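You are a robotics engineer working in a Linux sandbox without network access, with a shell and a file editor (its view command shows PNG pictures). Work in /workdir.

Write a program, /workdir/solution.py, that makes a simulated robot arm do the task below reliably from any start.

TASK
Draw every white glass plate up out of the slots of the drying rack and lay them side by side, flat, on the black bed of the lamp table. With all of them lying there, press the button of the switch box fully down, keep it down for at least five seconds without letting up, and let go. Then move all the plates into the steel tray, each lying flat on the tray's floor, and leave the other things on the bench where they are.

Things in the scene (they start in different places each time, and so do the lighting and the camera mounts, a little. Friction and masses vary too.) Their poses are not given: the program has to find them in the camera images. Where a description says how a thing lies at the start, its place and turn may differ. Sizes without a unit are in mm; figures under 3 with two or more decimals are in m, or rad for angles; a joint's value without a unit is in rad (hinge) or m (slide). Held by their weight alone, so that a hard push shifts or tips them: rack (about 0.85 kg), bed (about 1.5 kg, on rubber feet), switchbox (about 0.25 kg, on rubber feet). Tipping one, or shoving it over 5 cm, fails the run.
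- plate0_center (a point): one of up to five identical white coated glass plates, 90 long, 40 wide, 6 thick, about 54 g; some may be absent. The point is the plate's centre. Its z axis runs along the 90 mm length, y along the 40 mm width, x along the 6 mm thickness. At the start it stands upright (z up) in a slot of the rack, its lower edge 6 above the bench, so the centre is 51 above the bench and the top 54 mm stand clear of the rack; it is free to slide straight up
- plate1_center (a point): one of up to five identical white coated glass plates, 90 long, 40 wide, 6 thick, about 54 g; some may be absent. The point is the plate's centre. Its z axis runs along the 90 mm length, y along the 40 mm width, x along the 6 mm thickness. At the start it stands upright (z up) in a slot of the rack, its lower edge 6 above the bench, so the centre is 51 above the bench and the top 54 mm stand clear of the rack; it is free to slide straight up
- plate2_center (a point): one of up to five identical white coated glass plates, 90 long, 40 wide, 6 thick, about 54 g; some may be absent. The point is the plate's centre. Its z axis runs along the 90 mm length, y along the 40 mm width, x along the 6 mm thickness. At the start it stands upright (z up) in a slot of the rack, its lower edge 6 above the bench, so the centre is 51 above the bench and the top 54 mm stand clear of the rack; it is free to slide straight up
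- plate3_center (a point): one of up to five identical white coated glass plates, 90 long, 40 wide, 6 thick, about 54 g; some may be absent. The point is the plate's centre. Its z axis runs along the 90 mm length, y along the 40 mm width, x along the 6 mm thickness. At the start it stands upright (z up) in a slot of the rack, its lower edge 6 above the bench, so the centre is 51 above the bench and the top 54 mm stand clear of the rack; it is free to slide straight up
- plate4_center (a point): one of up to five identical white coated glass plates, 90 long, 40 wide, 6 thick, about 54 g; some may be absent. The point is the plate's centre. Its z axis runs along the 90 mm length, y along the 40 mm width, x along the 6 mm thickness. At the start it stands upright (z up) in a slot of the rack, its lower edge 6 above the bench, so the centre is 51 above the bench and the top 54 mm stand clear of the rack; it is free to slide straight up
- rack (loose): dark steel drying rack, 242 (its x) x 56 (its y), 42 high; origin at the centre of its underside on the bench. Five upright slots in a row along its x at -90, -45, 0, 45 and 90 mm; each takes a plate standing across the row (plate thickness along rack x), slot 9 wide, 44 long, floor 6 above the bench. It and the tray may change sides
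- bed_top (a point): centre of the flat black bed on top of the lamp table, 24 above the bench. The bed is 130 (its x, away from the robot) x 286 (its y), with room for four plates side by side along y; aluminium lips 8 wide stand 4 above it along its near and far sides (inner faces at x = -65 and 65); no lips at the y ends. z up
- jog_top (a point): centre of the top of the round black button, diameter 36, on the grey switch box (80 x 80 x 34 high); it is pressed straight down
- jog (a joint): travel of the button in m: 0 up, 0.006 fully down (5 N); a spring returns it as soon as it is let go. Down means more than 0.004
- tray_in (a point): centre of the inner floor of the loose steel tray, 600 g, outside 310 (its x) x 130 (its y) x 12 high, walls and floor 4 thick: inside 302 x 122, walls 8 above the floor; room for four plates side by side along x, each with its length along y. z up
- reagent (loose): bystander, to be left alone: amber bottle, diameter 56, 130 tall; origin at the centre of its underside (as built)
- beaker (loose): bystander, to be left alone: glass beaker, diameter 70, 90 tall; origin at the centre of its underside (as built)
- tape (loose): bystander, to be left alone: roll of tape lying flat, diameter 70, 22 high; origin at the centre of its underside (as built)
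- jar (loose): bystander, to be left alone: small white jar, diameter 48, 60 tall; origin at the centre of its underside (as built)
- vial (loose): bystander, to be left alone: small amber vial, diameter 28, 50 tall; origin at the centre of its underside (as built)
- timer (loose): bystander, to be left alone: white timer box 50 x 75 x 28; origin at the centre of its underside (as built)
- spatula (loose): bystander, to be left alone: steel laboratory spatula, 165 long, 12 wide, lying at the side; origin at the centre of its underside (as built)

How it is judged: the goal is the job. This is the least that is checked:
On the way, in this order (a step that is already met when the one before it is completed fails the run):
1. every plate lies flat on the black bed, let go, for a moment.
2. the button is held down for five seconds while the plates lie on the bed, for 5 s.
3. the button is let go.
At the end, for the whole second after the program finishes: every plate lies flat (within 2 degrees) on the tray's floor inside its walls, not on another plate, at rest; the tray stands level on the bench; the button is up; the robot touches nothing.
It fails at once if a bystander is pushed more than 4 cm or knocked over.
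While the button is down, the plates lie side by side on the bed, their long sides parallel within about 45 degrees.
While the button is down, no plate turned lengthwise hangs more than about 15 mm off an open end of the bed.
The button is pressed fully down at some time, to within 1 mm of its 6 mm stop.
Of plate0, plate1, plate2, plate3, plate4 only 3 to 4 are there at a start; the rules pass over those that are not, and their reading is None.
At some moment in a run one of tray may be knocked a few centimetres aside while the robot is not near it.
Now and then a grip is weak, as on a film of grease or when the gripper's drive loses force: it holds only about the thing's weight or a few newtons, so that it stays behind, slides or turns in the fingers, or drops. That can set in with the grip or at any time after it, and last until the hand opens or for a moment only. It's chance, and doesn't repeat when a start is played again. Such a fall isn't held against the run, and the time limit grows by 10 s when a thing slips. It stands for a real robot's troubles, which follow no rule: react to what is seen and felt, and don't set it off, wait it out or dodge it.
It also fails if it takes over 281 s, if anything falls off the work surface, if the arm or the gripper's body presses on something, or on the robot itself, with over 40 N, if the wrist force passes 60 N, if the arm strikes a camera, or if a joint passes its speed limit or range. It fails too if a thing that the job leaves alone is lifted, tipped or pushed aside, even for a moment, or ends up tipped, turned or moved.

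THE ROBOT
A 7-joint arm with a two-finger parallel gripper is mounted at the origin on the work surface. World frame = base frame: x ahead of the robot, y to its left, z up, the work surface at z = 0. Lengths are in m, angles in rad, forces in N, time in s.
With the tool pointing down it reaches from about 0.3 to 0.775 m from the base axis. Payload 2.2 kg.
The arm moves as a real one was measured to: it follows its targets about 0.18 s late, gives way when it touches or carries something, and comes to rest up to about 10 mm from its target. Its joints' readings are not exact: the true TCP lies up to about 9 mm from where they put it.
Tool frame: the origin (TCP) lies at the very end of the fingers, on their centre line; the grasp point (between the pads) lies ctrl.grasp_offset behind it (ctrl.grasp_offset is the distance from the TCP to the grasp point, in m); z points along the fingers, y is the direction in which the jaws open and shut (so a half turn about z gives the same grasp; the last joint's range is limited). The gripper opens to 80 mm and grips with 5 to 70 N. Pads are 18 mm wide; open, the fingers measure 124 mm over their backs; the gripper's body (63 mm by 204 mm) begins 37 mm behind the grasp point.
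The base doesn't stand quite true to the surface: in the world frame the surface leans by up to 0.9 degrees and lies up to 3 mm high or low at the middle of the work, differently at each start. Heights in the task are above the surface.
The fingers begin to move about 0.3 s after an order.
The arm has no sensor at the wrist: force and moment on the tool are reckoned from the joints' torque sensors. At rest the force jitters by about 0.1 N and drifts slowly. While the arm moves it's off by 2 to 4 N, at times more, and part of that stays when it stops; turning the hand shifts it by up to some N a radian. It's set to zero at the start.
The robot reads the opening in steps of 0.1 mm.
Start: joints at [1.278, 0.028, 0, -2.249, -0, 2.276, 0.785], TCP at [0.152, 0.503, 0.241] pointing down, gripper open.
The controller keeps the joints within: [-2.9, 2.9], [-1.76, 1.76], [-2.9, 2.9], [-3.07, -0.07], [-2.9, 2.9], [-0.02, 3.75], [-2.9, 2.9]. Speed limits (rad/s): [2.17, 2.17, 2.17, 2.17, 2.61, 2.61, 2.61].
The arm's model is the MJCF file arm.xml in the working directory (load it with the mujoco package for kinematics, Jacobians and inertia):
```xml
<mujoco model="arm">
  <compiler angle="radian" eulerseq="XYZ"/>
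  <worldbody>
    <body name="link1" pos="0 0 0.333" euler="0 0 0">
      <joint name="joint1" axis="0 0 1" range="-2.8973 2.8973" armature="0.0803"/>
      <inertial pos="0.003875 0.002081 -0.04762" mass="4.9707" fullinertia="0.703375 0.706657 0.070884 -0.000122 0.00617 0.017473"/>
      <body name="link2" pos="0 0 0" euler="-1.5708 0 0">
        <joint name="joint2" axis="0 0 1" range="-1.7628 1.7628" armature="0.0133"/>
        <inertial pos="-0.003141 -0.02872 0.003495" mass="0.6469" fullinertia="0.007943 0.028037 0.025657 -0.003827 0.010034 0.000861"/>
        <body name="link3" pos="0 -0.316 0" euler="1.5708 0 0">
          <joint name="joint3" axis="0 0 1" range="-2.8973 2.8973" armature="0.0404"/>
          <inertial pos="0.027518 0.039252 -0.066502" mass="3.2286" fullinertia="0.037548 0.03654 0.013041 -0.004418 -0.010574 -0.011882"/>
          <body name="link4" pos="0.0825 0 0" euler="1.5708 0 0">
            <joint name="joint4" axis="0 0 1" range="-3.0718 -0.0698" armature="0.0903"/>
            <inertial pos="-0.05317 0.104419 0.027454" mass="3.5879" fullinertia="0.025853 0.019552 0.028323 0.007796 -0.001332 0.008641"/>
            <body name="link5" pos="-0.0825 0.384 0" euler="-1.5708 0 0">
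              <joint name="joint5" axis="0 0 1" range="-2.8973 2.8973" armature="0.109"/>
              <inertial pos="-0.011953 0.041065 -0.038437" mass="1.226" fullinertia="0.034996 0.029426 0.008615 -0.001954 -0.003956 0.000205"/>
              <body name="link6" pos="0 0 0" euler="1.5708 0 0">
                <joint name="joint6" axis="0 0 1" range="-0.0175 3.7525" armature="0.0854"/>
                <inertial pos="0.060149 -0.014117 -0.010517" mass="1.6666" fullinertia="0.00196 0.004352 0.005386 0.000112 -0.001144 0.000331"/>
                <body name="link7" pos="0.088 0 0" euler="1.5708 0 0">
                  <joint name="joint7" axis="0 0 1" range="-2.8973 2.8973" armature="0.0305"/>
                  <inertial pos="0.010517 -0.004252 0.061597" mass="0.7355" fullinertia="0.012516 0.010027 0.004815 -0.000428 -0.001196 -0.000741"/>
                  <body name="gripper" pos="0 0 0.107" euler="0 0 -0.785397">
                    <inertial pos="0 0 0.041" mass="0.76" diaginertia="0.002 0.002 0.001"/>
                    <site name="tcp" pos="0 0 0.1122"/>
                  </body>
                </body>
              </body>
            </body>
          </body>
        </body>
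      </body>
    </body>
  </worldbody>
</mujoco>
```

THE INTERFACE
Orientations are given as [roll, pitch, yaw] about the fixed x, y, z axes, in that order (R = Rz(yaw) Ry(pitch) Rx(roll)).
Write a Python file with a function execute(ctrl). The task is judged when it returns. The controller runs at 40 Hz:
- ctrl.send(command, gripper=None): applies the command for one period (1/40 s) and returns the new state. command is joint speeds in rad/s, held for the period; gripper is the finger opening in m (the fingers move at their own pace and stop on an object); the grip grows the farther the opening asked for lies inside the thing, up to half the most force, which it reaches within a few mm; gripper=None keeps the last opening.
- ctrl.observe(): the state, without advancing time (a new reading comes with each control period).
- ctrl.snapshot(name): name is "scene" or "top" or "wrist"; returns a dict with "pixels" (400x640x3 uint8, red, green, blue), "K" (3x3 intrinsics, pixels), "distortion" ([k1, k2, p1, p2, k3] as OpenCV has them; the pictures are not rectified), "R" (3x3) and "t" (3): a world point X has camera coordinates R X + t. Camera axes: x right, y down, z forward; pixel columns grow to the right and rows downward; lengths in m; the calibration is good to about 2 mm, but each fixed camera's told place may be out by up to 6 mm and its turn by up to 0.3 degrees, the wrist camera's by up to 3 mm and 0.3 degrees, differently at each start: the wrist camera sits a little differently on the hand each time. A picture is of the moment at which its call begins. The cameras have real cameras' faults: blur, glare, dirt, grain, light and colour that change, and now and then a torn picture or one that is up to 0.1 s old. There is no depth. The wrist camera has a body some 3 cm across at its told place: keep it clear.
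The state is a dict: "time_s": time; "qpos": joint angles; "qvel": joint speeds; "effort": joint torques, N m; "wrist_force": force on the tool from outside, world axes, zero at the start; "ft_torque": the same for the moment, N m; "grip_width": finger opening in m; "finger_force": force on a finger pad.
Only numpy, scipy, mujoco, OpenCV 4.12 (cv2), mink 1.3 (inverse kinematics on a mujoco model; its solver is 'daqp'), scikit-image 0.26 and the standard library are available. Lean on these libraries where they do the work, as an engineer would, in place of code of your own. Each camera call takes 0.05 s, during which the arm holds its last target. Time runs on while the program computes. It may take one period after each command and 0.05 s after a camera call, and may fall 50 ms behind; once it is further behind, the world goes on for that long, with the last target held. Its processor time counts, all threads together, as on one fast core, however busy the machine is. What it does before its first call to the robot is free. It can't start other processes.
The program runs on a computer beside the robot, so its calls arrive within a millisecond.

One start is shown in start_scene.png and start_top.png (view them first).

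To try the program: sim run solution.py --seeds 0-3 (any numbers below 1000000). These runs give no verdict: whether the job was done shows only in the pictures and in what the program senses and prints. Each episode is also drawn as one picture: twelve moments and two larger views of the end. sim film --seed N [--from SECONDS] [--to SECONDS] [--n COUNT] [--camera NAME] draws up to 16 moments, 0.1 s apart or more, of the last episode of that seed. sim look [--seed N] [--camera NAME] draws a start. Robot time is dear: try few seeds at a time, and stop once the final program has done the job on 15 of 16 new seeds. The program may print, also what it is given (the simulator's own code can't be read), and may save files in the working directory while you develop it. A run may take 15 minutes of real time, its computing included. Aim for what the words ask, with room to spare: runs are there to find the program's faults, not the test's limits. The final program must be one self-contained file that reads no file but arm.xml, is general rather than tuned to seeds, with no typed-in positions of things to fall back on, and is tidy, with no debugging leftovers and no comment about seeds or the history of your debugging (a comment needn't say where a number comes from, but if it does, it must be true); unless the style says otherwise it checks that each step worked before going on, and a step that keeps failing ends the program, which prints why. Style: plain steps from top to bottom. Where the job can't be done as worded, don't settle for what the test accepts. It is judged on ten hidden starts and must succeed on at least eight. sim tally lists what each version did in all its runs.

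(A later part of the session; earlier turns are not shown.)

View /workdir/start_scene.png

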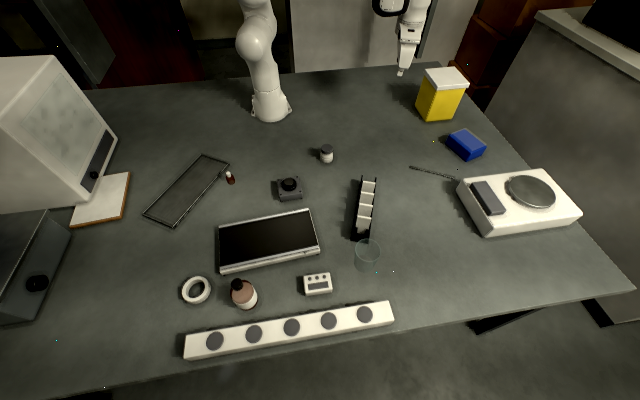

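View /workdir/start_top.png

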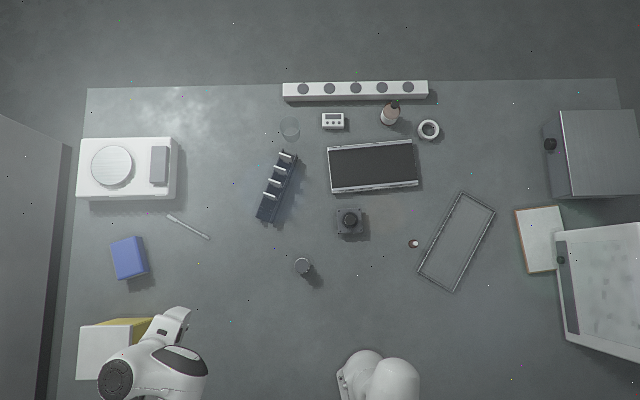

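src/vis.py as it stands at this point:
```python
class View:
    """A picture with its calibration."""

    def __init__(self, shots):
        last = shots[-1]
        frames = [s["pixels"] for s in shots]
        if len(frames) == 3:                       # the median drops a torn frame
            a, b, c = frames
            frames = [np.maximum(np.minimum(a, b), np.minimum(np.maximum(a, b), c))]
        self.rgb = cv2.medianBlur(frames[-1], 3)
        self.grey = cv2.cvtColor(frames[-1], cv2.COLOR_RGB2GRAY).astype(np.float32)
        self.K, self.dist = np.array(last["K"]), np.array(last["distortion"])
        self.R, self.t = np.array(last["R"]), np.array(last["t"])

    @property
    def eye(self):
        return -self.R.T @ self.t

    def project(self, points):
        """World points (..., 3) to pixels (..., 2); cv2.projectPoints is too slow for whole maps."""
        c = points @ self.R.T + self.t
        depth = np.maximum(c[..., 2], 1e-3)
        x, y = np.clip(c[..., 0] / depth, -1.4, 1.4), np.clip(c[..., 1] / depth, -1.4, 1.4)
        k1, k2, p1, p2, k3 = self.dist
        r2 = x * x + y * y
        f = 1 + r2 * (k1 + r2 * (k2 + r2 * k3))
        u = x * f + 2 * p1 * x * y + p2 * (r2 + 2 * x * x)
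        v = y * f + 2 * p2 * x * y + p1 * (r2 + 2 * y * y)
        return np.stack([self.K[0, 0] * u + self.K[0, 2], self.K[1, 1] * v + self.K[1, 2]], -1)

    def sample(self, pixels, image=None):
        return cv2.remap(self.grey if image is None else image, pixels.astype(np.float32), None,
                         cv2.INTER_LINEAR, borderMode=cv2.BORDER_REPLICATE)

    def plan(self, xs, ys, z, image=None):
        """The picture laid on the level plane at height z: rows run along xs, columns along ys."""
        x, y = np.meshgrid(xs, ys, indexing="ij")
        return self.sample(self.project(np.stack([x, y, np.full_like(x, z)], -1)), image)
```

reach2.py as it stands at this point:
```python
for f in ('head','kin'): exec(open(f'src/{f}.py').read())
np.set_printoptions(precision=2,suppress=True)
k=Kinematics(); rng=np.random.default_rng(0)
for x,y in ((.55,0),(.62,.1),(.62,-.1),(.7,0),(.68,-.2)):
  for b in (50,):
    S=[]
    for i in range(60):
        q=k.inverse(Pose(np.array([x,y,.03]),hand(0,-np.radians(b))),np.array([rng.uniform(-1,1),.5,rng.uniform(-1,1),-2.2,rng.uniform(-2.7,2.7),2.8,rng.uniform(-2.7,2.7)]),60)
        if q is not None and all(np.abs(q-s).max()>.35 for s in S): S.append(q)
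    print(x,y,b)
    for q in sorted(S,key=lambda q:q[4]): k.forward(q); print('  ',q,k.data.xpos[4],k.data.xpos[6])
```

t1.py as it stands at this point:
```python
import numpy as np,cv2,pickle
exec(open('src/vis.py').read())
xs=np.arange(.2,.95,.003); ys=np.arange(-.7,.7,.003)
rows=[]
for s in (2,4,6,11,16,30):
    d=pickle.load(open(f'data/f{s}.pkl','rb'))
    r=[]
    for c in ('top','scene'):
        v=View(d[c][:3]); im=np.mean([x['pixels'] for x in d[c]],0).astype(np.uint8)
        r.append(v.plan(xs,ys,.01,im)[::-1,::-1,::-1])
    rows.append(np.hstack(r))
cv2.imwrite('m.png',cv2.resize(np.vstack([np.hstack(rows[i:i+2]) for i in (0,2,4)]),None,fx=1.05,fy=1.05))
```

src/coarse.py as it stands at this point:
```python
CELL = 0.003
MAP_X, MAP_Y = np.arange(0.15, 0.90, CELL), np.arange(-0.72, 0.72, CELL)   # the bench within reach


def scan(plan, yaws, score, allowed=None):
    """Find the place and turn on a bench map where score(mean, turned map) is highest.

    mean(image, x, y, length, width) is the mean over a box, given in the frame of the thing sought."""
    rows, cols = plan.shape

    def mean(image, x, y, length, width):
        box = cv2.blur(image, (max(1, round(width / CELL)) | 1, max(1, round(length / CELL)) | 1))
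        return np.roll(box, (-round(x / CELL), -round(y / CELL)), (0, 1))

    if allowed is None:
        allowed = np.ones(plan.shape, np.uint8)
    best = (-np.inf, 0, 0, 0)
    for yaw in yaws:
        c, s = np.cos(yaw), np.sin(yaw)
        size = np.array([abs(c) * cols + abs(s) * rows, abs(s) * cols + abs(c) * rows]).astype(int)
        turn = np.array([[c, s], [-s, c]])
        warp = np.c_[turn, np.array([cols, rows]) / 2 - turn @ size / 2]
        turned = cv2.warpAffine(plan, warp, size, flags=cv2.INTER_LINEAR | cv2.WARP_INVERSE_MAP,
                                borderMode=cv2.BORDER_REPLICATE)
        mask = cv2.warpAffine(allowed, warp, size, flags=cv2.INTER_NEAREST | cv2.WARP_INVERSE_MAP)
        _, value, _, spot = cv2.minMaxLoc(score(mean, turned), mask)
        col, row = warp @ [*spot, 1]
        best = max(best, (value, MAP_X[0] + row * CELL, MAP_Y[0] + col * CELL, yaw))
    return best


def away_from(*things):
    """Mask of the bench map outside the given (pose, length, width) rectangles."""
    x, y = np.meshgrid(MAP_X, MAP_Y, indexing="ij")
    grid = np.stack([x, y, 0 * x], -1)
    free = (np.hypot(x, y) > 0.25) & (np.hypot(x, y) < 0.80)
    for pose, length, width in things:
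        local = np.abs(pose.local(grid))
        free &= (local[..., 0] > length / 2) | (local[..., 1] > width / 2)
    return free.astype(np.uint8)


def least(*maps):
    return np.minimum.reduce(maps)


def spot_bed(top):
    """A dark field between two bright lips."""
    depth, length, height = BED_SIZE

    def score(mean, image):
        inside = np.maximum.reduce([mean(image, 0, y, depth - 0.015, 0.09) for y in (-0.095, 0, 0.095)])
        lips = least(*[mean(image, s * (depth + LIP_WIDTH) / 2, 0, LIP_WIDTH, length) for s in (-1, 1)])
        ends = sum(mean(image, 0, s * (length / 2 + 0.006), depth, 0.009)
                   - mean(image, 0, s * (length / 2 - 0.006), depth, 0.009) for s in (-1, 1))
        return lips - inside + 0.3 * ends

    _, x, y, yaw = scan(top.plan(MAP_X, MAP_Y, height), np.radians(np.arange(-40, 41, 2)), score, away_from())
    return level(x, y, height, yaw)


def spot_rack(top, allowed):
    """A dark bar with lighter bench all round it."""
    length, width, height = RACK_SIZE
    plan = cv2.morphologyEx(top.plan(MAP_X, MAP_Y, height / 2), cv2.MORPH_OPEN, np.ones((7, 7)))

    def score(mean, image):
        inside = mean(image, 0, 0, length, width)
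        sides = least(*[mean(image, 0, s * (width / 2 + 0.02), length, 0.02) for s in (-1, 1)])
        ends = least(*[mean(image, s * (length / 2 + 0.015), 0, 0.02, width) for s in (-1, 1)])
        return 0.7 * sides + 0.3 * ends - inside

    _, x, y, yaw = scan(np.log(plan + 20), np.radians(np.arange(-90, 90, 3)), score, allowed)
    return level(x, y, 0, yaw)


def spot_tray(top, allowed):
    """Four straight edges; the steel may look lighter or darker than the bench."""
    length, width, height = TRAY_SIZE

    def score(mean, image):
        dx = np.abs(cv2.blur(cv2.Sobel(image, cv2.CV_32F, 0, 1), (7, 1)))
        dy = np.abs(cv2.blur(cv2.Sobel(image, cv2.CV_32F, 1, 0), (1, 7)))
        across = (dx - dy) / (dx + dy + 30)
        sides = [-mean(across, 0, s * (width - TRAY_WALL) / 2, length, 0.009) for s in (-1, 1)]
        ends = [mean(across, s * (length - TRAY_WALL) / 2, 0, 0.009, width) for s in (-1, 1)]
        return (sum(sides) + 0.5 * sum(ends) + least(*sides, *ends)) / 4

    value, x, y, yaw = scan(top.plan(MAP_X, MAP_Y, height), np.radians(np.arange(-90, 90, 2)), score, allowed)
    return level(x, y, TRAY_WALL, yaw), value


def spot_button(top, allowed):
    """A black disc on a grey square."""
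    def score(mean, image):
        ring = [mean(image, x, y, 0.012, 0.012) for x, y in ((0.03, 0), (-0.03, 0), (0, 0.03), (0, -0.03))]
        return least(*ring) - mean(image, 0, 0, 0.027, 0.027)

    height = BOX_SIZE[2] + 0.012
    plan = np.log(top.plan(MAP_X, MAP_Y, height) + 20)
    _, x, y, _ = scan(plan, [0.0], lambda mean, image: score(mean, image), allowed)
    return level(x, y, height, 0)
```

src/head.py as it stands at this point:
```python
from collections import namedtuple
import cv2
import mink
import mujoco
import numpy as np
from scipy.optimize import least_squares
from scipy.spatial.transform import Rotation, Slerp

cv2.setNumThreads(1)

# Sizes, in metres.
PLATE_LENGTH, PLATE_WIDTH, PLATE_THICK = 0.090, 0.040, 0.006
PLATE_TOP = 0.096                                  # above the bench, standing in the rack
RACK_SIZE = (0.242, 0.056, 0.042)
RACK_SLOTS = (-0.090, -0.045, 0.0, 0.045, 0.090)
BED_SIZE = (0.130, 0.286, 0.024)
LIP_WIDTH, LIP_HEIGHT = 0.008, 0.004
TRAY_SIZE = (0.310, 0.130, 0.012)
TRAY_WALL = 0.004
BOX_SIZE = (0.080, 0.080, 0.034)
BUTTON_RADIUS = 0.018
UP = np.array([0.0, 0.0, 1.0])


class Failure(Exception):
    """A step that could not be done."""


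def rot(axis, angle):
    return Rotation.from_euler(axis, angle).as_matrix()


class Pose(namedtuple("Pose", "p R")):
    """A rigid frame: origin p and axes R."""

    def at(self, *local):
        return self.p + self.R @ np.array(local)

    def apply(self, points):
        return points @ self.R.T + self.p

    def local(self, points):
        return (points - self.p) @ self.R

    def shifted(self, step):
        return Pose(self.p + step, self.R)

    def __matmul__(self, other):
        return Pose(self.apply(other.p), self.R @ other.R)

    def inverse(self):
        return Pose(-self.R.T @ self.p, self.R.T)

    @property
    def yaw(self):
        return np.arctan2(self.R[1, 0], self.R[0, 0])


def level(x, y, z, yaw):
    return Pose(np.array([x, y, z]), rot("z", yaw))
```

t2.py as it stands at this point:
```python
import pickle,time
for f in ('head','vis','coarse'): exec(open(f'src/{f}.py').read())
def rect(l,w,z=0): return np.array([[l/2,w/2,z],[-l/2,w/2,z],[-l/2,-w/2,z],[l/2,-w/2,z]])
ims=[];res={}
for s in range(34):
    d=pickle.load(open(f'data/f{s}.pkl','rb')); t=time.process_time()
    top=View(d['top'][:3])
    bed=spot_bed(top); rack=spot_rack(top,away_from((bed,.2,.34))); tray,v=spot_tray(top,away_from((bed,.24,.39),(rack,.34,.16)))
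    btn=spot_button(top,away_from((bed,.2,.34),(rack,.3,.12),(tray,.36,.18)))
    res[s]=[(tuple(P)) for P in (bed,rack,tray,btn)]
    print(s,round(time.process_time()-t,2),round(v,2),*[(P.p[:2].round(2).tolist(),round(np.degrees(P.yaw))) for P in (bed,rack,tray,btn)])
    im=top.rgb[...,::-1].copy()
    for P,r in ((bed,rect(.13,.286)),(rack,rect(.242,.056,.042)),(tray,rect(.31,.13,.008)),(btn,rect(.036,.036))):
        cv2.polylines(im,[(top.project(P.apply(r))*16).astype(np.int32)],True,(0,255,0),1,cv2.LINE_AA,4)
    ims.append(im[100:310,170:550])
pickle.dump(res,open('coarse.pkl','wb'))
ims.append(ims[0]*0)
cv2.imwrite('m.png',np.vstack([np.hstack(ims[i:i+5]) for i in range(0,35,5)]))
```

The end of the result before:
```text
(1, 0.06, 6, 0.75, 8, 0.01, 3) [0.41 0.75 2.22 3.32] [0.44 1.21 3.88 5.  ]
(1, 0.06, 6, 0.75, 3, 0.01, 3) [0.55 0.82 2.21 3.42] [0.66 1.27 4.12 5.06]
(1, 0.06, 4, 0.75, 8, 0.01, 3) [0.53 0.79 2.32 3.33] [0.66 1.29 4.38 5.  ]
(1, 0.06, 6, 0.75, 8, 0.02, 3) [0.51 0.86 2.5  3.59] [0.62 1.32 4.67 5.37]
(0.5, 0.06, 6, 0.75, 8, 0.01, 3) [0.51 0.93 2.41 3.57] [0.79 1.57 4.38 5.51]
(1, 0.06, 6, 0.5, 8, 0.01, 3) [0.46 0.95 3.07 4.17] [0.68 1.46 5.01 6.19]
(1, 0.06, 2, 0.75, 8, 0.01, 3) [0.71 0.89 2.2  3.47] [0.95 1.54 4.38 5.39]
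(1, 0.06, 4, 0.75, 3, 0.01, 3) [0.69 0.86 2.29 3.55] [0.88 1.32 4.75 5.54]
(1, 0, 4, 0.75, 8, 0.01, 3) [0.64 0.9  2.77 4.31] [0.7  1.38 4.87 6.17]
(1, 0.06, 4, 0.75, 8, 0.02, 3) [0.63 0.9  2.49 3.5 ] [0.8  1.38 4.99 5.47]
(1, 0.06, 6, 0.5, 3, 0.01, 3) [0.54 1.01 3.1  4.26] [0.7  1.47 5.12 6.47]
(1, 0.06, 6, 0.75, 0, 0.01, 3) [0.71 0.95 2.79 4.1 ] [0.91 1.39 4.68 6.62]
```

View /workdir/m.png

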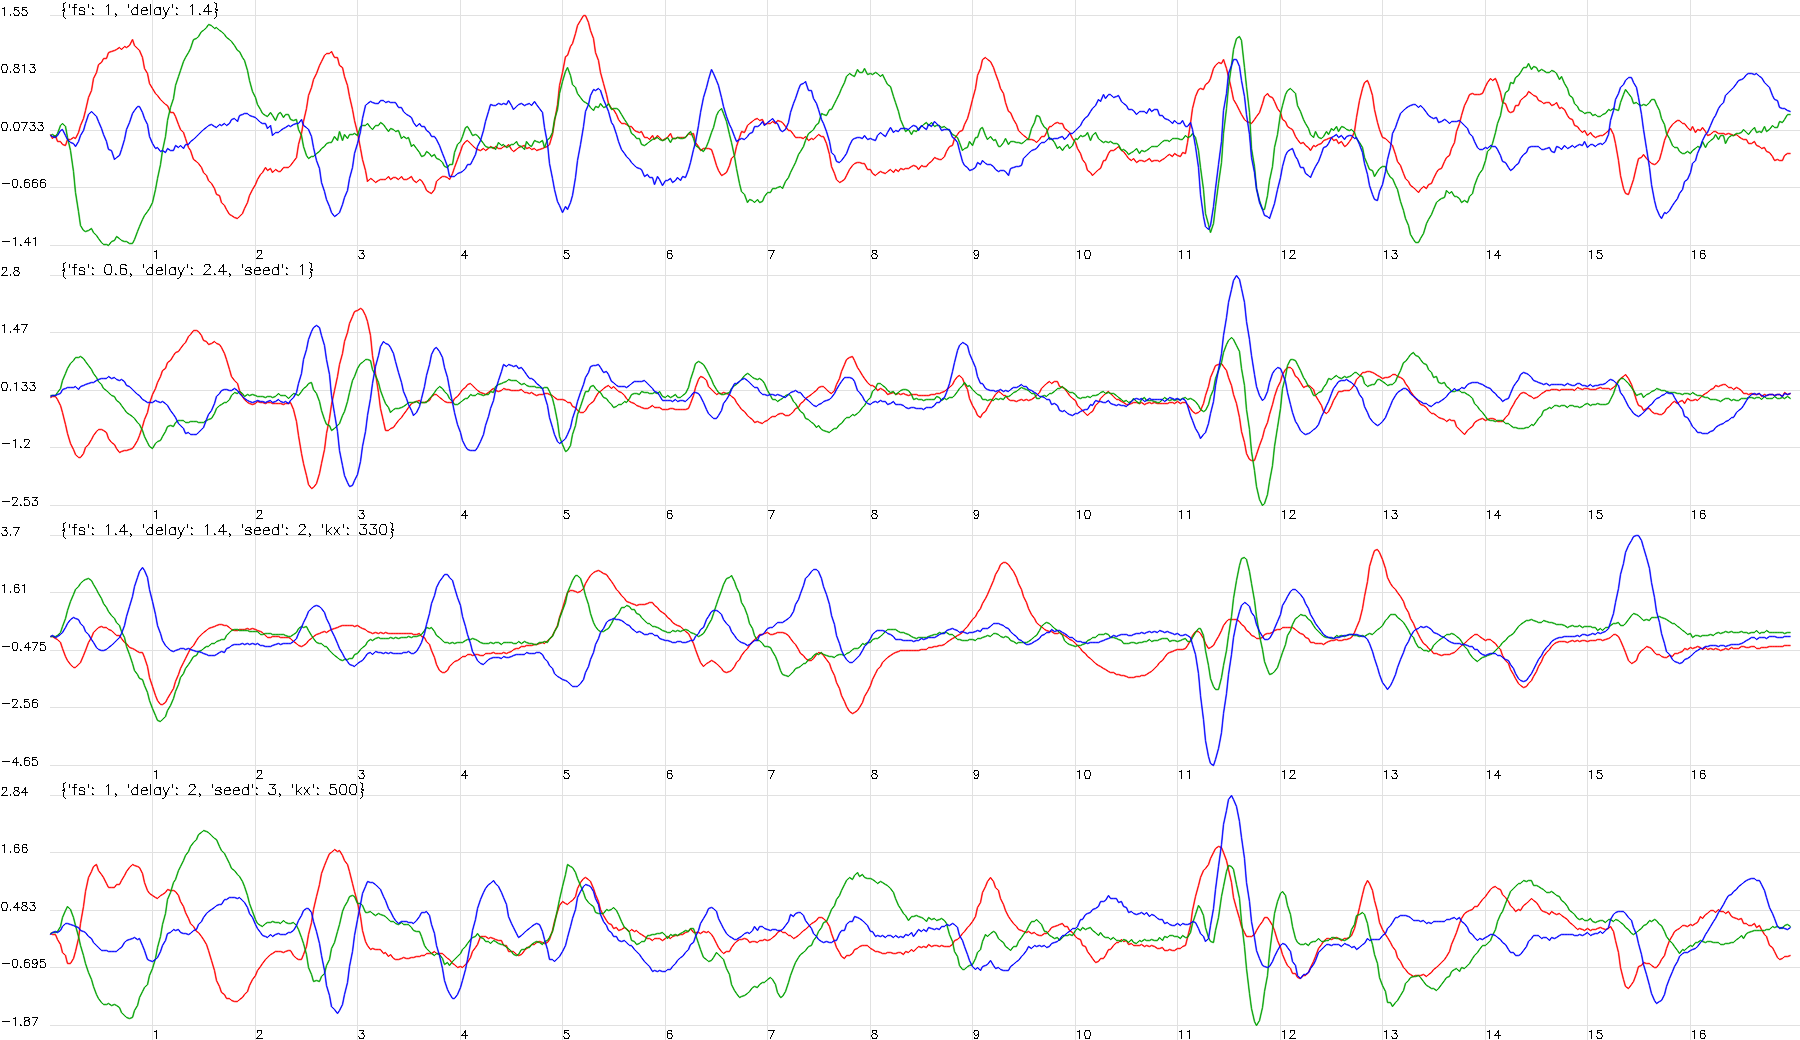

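```bash
cd /workdir; cat > src/match.py <<'E'
Edges = namedtuple("Edges", "points outward sign")   # sign: +1 brighter inside, -1 darker inside, 0 either


def edges(*sides, spacing=0.004):
    """Sample points along sides given as (start, end, outward direction, sign)."""
    parts = []
    for start, end, outward, sign in sides:
        count = max(5, round(np.linalg.norm(np.subtract(end, start)) / spacing))
        parts.append((np.linspace(start, end, 2 * count + 1)[1::2], np.tile(outward, (count, 1)),
                      np.full(count, sign)))
    return Edges(*[np.concatenate(column) for column in zip(*parts)])


def rectangle(length, width, z, sign):
    a, b = length / 2, width / 2
    return [side for s in (-1, 1) for side in (((s * a, -b, z), (s * a, b, z), (s, 0, 0), sign),
                                               ((-a, s * b, z), (a, s * b, z), (0, s, 0), sign))]


def contrast(view, model, origins, axes, gap):
    """Edge contrast at each model point, for a batch of poses; zero where the point is not in sight."""
    points = model.points @ axes.transpose(0, 2, 1) + origins[:, None]
    pixels = view.project(points.astype(np.float32))
    middle = len(points) // 2
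    along = np.cross(model.outward, UP) @ axes[middle].T
    tangent = view.project(points[middle] + 1e-3 * along) - view.project(points[middle])
    outward = view.project(points[middle] + 1e-3 * model.outward @ axes[middle].T) - view.project(points[middle])
    normal = tangent[:, ::-1] * [1, -1] / (np.linalg.norm(tangent, axis=1, keepdims=True) + 1e-9)
    normal *= gap * np.sign(np.sum(normal * outward, axis=1, keepdims=True))
    image = cv2.GaussianBlur(view.grey, (0, 0), 0.7 * gap)
    step = view.sample(pixels - normal, image) - view.sample(pixels + normal, image)
    step = np.where(model.sign == 0, np.abs(step), step * model.sign)
    return step / np.sqrt(np.abs(step) + 4) * view.sample(pixels, view.clear)


def match(views, model, guess, spans, hold=0.0):
    """The pose near the guess that lays the model's edges on the edges in the views, and its contrast.

    spans bounds the search: shifts along and turns about the guess's own axes. With hold, a
    pose at a bound gives up that share of its score, so that weak evidence leaves the guess alone."""
    rng = np.random.default_rng(0)
    spans = np.array(spans, float)
    reach = np.abs(model.points).max()
    sway = np.max(spans * [1, 1, 0.4, 0, 0, reach]) * views[0].K[0, 0] / np.linalg.norm(guess.p - views[0].eye)
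    gap = np.clip(sway / 7, 1.5, 5.0)
    trials = rng.uniform(-1, 1, (int(np.clip(60 * sway, 500, 2500)), 6))
    for stage in range(9):
        moves = trials * spans
        origins = guess.apply(moves[:, :3])
        axes = guess.R @ Rotation.from_rotvec(moves[:, 3:]).as_matrix()
        score = np.mean([contrast(v, model, origins, axes, gap).mean(1) for v in views], 0)
        order = np.argsort(-score * (1 - hold * np.sum((trials * (spans > 0)) ** 2, 1)))
        elite = trials[order[:10]]
        scatter = np.maximum(0.2 * 0.62 ** stage, 0.4 * elite.std(0) * (stage > 1))
        trials = np.clip(np.r_[elite, np.repeat(elite, 24, 0) + rng.normal(0, 1, (240, 6)) * scatter], -1, 1)
        gap = max(1.0, 0.75 * gap)
    return Pose(origins[order[0]], axes[order[0]]), score[order[0]]
E
cat >> src/vis.py <<'E'
E
python3 - <<'E'
s=open('/workdir/src/vis.py').read()
s=s.replace('''        self.R, self.t = np.array(last["R"]), np.array(last["t"])
''','''        self.R, self.t = np.array(last["R"]), np.array(last["t"])
        self.clear = np.pad(np.ones(np.subtract(self.grey.shape, 6), np.float32), 3)   # 1 where the view is free
''')
open('/workdir/src/vis.py','w').write(s)
E
cat > dbg.py <<'E'
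def draw(v,items,im=None,z=1):
    if im is None: im=cv2.resize(v.rgb[...,::-1],None,fx=z,fy=z,interpolation=cv2.INTER_CUBIC)
    for model,P in items:
        for p in v.project(P.apply(model.points)): cv2.circle(im,tuple(((p+.5)*z*16-8).astype(int).tolist()),12,(0,0,255),-1,cv2.LINE_AA,4)
    return im
def sheet(ims,n,f='m.png'):
    ims=list(ims)
    while len(ims)%n: ims.append(ims[0]*0)
    cv2.imwrite(f,np.vstack([np.hstack(ims[i:i+n]) for i in range(0,len(ims),n)]))
np.set_printoptions(precision=2,suppress=True,linewidth=170)
E
cat > t6.py <<'E'
import pickle,time
for f in ('head','kin','vis','match'): exec(open(f'src/{f}.py').read())
exec(open('dbg.py').read()); k=Kinematics()
def pads(h):
    return edges(*[side for s in (-1,1) for side in (
        ((0.0087,s*(h+.002),-.0003),(0.0087,s*(h+.009),-.0003),(1,0,0),-1),
        ((-.002,s*h,-.001),(-.007,s*h,-.001),(0,-s,0),-1),
        ((.007,s*h,-.001),(.003,s*h,-.001),(0,-s,0),-1))],spacing=.0007)
ims=[];O=[]
for s in range(34):
    d=pickle.load(open(f'data/f{s}.pkl','rb')); v=View(d['wrist']); T=k.forward(d['s']['qpos']); M=pads(d['s']['grip_width']/2); t=time.process_time()
    P,sc=match([v],M,T,[.006,.006,.006,0,0,0]); O.append(T.local(P.p)*1e3); print(s,O[-1],round(sc,1),round(time.process_time()-t,2))
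    im=draw(v,[(M,P)],z=2); ims.append(np.hstack([im[570:760,220:380],im[570:760,900:1060]]))
print(np.mean(O,0),np.std(O,0)); sheet(ims,6)
E
python3 t6.py
```

View /workdir/m.png

```text
0 [-4.35  1.01  0.27] 6.6 0.02
1 [-4.29 -2.23  1.08] 5.6 0.01
2 [-5.38  0.23  1.83] 5.6 0.01
3 [-2.81 -0.07  0.35] 6.2 0.01
4 [-2.11 -0.15  3.26] 6.8 0.01
5 [-0.97  0.48  3.24] 5.0 0.01
6 [-2.86  0.9  -1.01] 5.8 0.01
7 [-2.82 -1.07  0.76] 6.8 0.01
8 [-3.66 -1.21  0.7 ] 5.6 0.01
9 [-2.88  1.04  0.41] 4.9 0.01
10 [-4.85 -2.1   2.91] 7.0 0.01
11 [-5.26  0.56  2.21] 6.0 0.01
12 [-1.63 -0.56 -1.01] 6.1 0.01
13 [-3.27  1.18  0.08] 6.4 0.01
14 [-4.22  0.53  0.55] 6.6 0.01
15 [-2.17 -3.01 -0.71] 6.9 0.01
16 [-4.64 -0.71 -0.22] 6.6 0.01
17 [-0.98 -0.73 -0.64] 5.0 0.01
18 [-4.52  0.43 -0.9 ] 4.1 0.01
19 [-3.76 -1.77  1.46] 5.0 0.01
20 [-2.87 -0.07  0.42] 6.9 0.01
21 [-2.22 -0.26  0.88] 6.1 0.01
22 [-3.91  0.03  1.98] 5.4 0.01
23 [-3.5   0.05 -1.04] 7.7 0.01
24 [-0.81 -2.36  2.64] 7.8 0.01
25 [-4.26 -2.11  0.64] 6.5 0.01
26 [-4.93 -0.8   0.15] 4.2 0.01
27 [-3.03  1.52  2.66] 6.6 0.01
28 [-1.81 -1.72  2.63] 4.9 0.01
29 [-4.82  0.    0.08] 6.3 0.01
30 [-4.65 -0.12  2.16] 6.8 0.01
31 [-1.4   1.85  1.05] 5.4 0.01
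32 [-2.63 -0.49  0.05] 6.2 0.01
33 [-0.09  0.1   1.87] 5.8 0.01
[-3.19 -0.34  0.9 ] [1.39 1.17 1.28]
```

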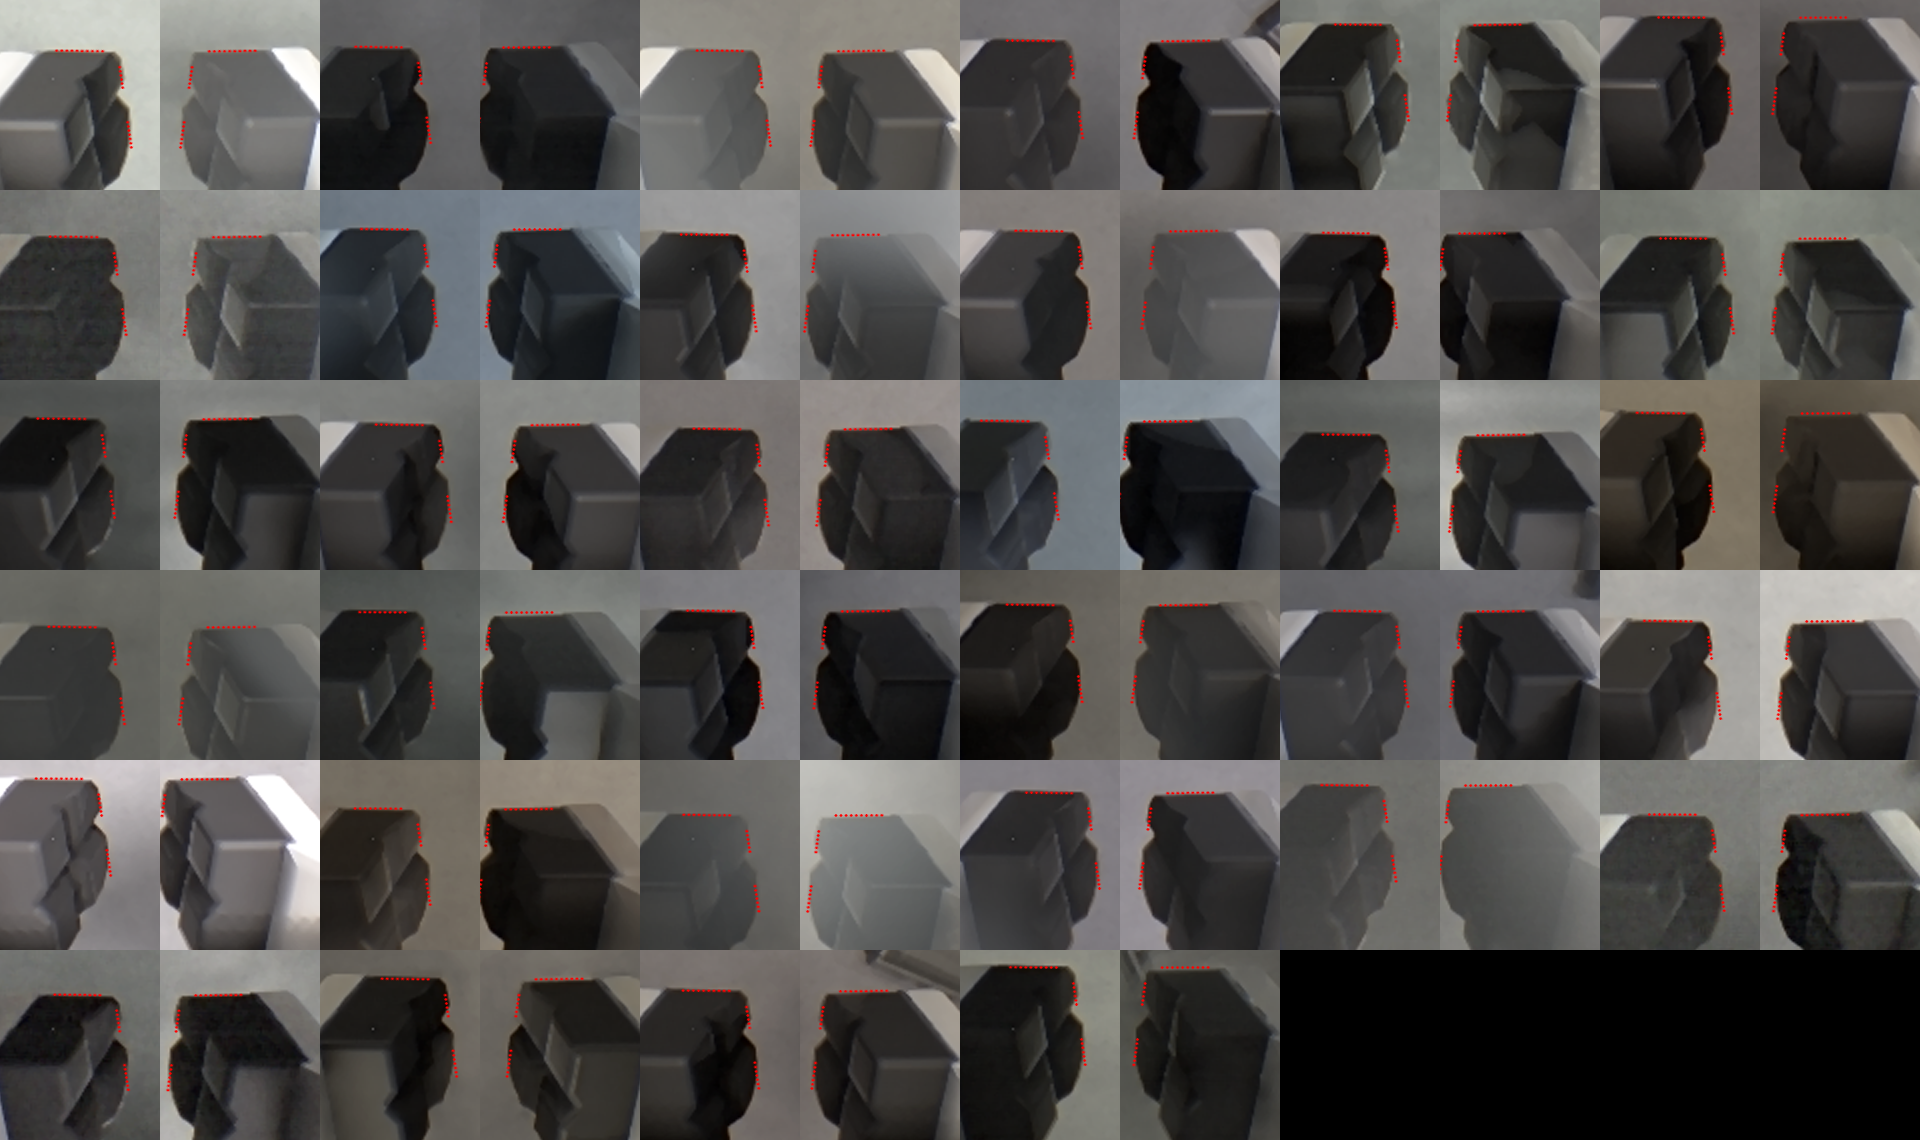

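```bash
cd /workdir; python3 - <<'E'
s=open('src/coarse.py').read()
s=s.replace('np.arange(0.15, 0.90, CELL), np.arange(-0.72, 0.72, CELL)','np.arange(0.15, 0.93, CELL), np.arange(-0.69, 0.69, CELL)')
s=s.replace('''def away_from(*things):''','''def away_from(*things, reach=0.775):''').replace('''(np.hypot(x, y) > 0.25) & (np.hypot(x, y) < 0.80)''','''(x > 0.22) & (np.abs(y) < 0.6) & (np.hypot(x, y) < reach)''')
s=s[:s.index('def spot_button')]
s+='''def peak(score, allowed):
    _, value, _, (col, row) = cv2.minMaxLoc(score.astype(np.float32), allowed)
    return MAP_X[row], MAP_Y[col], value


def edge_field(view, z):
    """Edge directions on the bench map at height z, as complex numbers of twice the normal's angle."""
    plan = cv2.GaussianBlur(view.plan(MAP_X, MAP_Y, z), (0, 0), 0.7)
    slope = cv2.Sobel(plan, cv2.CV_32F, 0, 1) + 1j * cv2.Sobel(plan, cv2.CV_32F, 1, 0)
    return slope ** 2 / (np.abs(slope) ** 2 + (3 * np.median(np.abs(slope))) ** 2)


def ring_map(view, radius, z):
    """How well a level circle at height z is seen, for every place on the bench map."""
    steps = np.arange(-15, 16) * CELL
    offset = steps[:, None] + 1j * steps + 1e-9
    weight = np.exp(-0.5 * ((np.abs(offset) - radius) / 0.002) ** 2)
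    kernel = weight / weight.sum() * (offset / np.abs(offset)) ** 2
    field = edge_field(view, z)
    return cv2.filter2D(field.real, -1, kernel.real) + cv2.filter2D(field.imag, -1, kernel.imag)


def flank_map(view, radius, heights):
    """How well both sides of an upright cylinder are seen, for every place on the bench map."""
    row, col = np.indices((len(MAP_X), len(MAP_Y)))
    ray = (MAP_X[row] - view.eye[0]) + 1j * (MAP_Y[col] - view.eye[1])
    across = 1j * ray / np.abs(ray)
    seen = np.mean([(edge_field(view, z) * across.conj() ** 2).real for z in heights], 0)
    shift = across * radius / CELL
    return least(*[view.sample(np.stack([col + s * shift.imag, row + s * shift.real], -1), seen) for s in (-1, 1)])


def loosen(score):
    """Allow for the two fixed cameras disagreeing by some millimetres."""
    return cv2.dilate(cv2.GaussianBlur(score, (0, 0), 0.6), np.ones((5, 5)))


def spot_button(top, scene, allowed):
    """A dark round thing on a grey box, darker than the bench all round in both cameras."""
    def darkness(view):
        plan = np.log(view.plan(MAP_X, MAP_Y, BUTTON_HEIGHT) + 20)
        patch = cv2.blur(plan, (7, 7))
        around = [np.roll(patch, (round(22 * np.cos(a)), round(22 * np.sin(a))), (0, 1))
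                  for a in np.arange(0, 2 * np.pi, np.pi / 6)]
        return np.clip(np.sort(around, 0)[3] - cv2.blur(plan, (13, 13)), 0, 0.4)

    score = (darkness(top) + 0.3 * loosen(darkness(scene)) + ring_map(top, COLLAR_RADIUS, BOX_SIZE[2] + 0.008)
             + 0.5 * loosen(ring_map(scene, COLLAR_RADIUS, BOX_SIZE[2] + 0.008)))
    x, y, v = peak(score, allowed)
    return level(x, y, BUTTON_HEIGHT, 0), score


def amber_map(view, z, radius):
    red, green, blue = view.plan(MAP_X, MAP_Y, z, view.rgb).astype(np.float32).transpose(2, 0, 1) + 20
    tint = np.log(red / green)
    return np.clip(cv2.blur(tint, (round(1.4 * radius / CELL),) * 2) - cv2.blur(tint, (41, 41)), 0, 0.2)


def spot_bystanders(top, scene, taken):
    """The bystanders tall enough to meet the hand, as (x, y, radius, height)."""
    scores = {
        (0.028, 0.130): sum(loosen(amber_map(v, 0.09, 0.028)) for v in (top, scene)) * 4
        + loosen(flank_map(scene, 0.028, (0.02, 0.04, 0.06, 0.08))) + ring_map(top, 0.028, 0.08),
        (0.014, 0.050): sum(loosen(amber_map(v, 0.025, 0.014)) for v in (top, scene)) * 4
        + loosen(flank_map(scene, 0.014, (0.01, 0.02, 0.03))) + ring_map(top, 0.014, 0.03),
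        (0.024, 0.060): ring_map(top, 0.024, 0.060) + loosen(ring_map(scene, 0.024, 0.060))
        + loosen(flank_map(scene, 0.024, (0.015, 0.03, 0.045))),
        (0.035, 0.090): ring_map(top, 0.034, 0.090) + loosen(ring_map(scene, 0.034, 0.090))
        + 0.5 * loosen(ring_map(top, 0.034, 0.003)),
    }
    found, taken = [], list(taken)
    for (radius, height), score in scores.items():
        x, y, v = peak(score, away_from(*taken, reach=0.88))
        found.append((x, y, radius, height))
        taken.append((level(x, y, 0, 0), 2 * radius + 0.04, 2 * radius + 0.04))
        print('  ',round(v,2),round(peak(score, away_from(*taken, reach=0.88))[2],2),end='')
    return found
'''
open('src/coarse.py','w').write(s)
s=open('src/head.py').read().replace('BUTTON_RADIUS = 0.018','BUTTON_RADIUS, COLLAR_RADIUS = 0.018, 0.026\nBUTTON_HEIGHT = 0.054')
open('src/head.py','w').write(s)
E
cat > t2.py <<'E'
import pickle,time
for f in ('head','vis','coarse'): exec(open(f'src/{f}.py').read())
exec(open('dbg.py').read())
def rect(l,w,z=0): return np.array([[l/2,w/2,z],[-l/2,w/2,z],[-l/2,-w/2,z],[l/2,-w/2,z]])
ims=[];res={}
for s in range(34):
    d=pickle.load(open(f'data/f{s}.pkl','rb')); t=time.process_time()
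    top=View(d['top'][:3]); scene=View(d['scene'][:3])
    bed=spot_bed(top); rack=spot_rack(top,away_from((bed,.2,.34))); tray,v=spot_tray(top,away_from((bed,.24,.39),(rack,.34,.16)))
    al=[(bed,.2,.34),(rack,.3,.12),(tray,.36,.18)]
    btn,sc=spot_button(top,scene,away_from(*al))
    print(s,round(peak(sc,away_from(*al))[2],2),round(peak(sc,away_from(*al,(btn,.1,.1)))[2],2),end=' |')
    by=spot_bystanders(top,scene,[(bed,.17,.31),(rack,.27,.085),(tray,.33,.15),(btn,.11,.11)])
    res[s]=[(tuple(P)) for P in (bed,rack,tray,btn)]
    print('  t',round(time.process_time()-t,2))
    im=top.rgb[...,::-1].copy()
    for P,r in ((rack,rect(.242,.056,.042)),(btn,rect(.036,.036))):
        cv2.polylines(im,[(top.project(P.apply(r))*16).astype(np.int32)],True,(0,255,0),1,cv2.LINE_AA,4)
    a=np.linspace(0,6.28,20)
    for (x,y,r,h),c in zip(by,((0,0,255),(0,255,255),(255,0,255),(255,255,0))):
        cv2.polylines(im,[(top.project(np.c_[x+(r+.006)*np.cos(a),y+(r+.006)*np.sin(a),a*0+h*.8])*16).astype(np.int32)],True,c,1,cv2.LINE_AA,4)
    ims.append(im[90:310,170:550])
pickle.dump(res,open('coarse.pkl','wb')); sheet(ims,5)
E
python3 t2.py
```

View /workdir/m.png

```text
0 1.7 0.69 |   1.75 1.24   2.72 1.33   2.09 1.09   0.98 0.87  t 1.23
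1 1.64 0.8 |   1.88 0.98   2.69 1.31   1.57 1.44   0.94 0.78  t 1.06
2 1.8 0.81 |   1.98 1.33   2.77 1.23   1.71 1.64   1.04 0.84  t 1.02
3 1.89 1.24 |   1.69 0.91   2.61 1.19   1.63 1.36   1.27 0.78  t 0.92
4 1.49 0.95 |   1.77 0.86   2.72 1.51   1.82 1.59   1.23 0.81  t 0.91
5 1.84 1.11 |   1.44 0.89   2.61 1.46   1.25 1.15   0.99 0.87  t 1.07
6 1.5 0.66 |   2.09 0.92   2.86 1.04   1.58 1.04   0.8 0.77  t 1.06
7 1.75 1.07 |   1.8 0.99   2.8 1.38   1.79 1.55   1.16 0.91  t 1.06
8 1.79 1.02 |   2.22 1.1   2.76 1.16   1.39 1.37   0.98 0.83  t 1.07
9 1.74 0.71 |   1.87 1.11   2.82 1.33   1.8 1.53   0.92 0.82  t 1.29
10 1.79 0.63 |   1.82 0.92   2.89 1.12   1.52 1.18   0.82 0.76  t 1.09
11 1.58 0.59 |   2.27 1.12   2.79 1.26   1.61 1.23   0.88 0.72  t 0.99
12 1.81 1.55 |   2.16 0.77   2.8 1.21   1.7 1.68   1.0 0.84  t 1.01
13 1.76 0.76 |   2.0 1.11   2.64 1.19   1.8 1.59   0.86 0.85  t 0.96
14 1.77 1.56 |   1.75 0.93   2.55 1.17   1.47 1.28   1.0 0.85  t 1.0
15 1.76 0.88 |   1.55 1.04   2.53 1.22   1.55 1.35   0.92 0.86  t 0.99
16 1.8 1.27 |   2.05 1.09   2.76 1.14   1.54 1.45   0.85 0.78  t 1.01
17 1.71 0.7 |   1.64 0.92   2.1 1.37   1.55 1.1   0.93 0.88  t 0.99
18 1.64 0.83 |   1.89 1.05   2.6 1.21   1.82 1.47   1.48 0.84  t 1.03
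19 1.69 0.9 |   1.45 1.04   2.61 1.23   1.87 1.71   1.0 0.9  t 0.98
20 1.41 0.87 |   2.28 1.12   2.76 1.03   2.0 1.38   0.77 0.75  t 0.88
21 1.74 1.01 |   1.99 1.03   2.75 1.32   1.94 1.57   1.23 0.89  t 1.02
22 1.7 1.06 |   1.49 0.94   2.24 1.3   1.62 1.34   1.19 0.88  t 0.9
23 1.78 0.84 |   1.76 1.32   2.85 1.31   1.98 1.72   1.04 0.96  t 0.91
24 1.83 1.15 |   1.72 1.3   2.58 1.57   1.52 1.5   1.14 1.03  t 0.9
25 1.76 1.05 |   1.73 1.0   2.58 1.39   1.69 1.21   0.85 0.82  t 0.92
26 1.54 1.01 |   1.59 1.0   2.71 1.3   1.57 1.24   1.13 0.91  t 0.93
27 1.69 0.75 |   1.68 0.95   2.75 1.18   1.65 1.56   1.02 1.0  t 0.93
28 1.85 0.7 |   1.86 0.99   2.74 1.19   1.71 1.49   0.87 0.84  t 0.87
29 1.74 1.4 |   1.55 0.89   2.85 1.41   1.74 1.42   1.08 0.98  t 0.88
30 1.67 0.89 |   2.07 1.28   2.64 1.23   1.32 0.98   0.94 0.82  t 0.91
31 1.55 0.61 |   1.48 1.03   2.65 1.19   2.06 1.5   0.69 0.67  t 0.88
32 1.74 0.89 |   1.78 1.23   2.7 1.76   1.8 1.64   1.04 0.98  t 0.87
33 1.77 0.67 |   2.01 0.98   2.91 1.24   1.81 1.14   0.98 0.85  t 0.9
```

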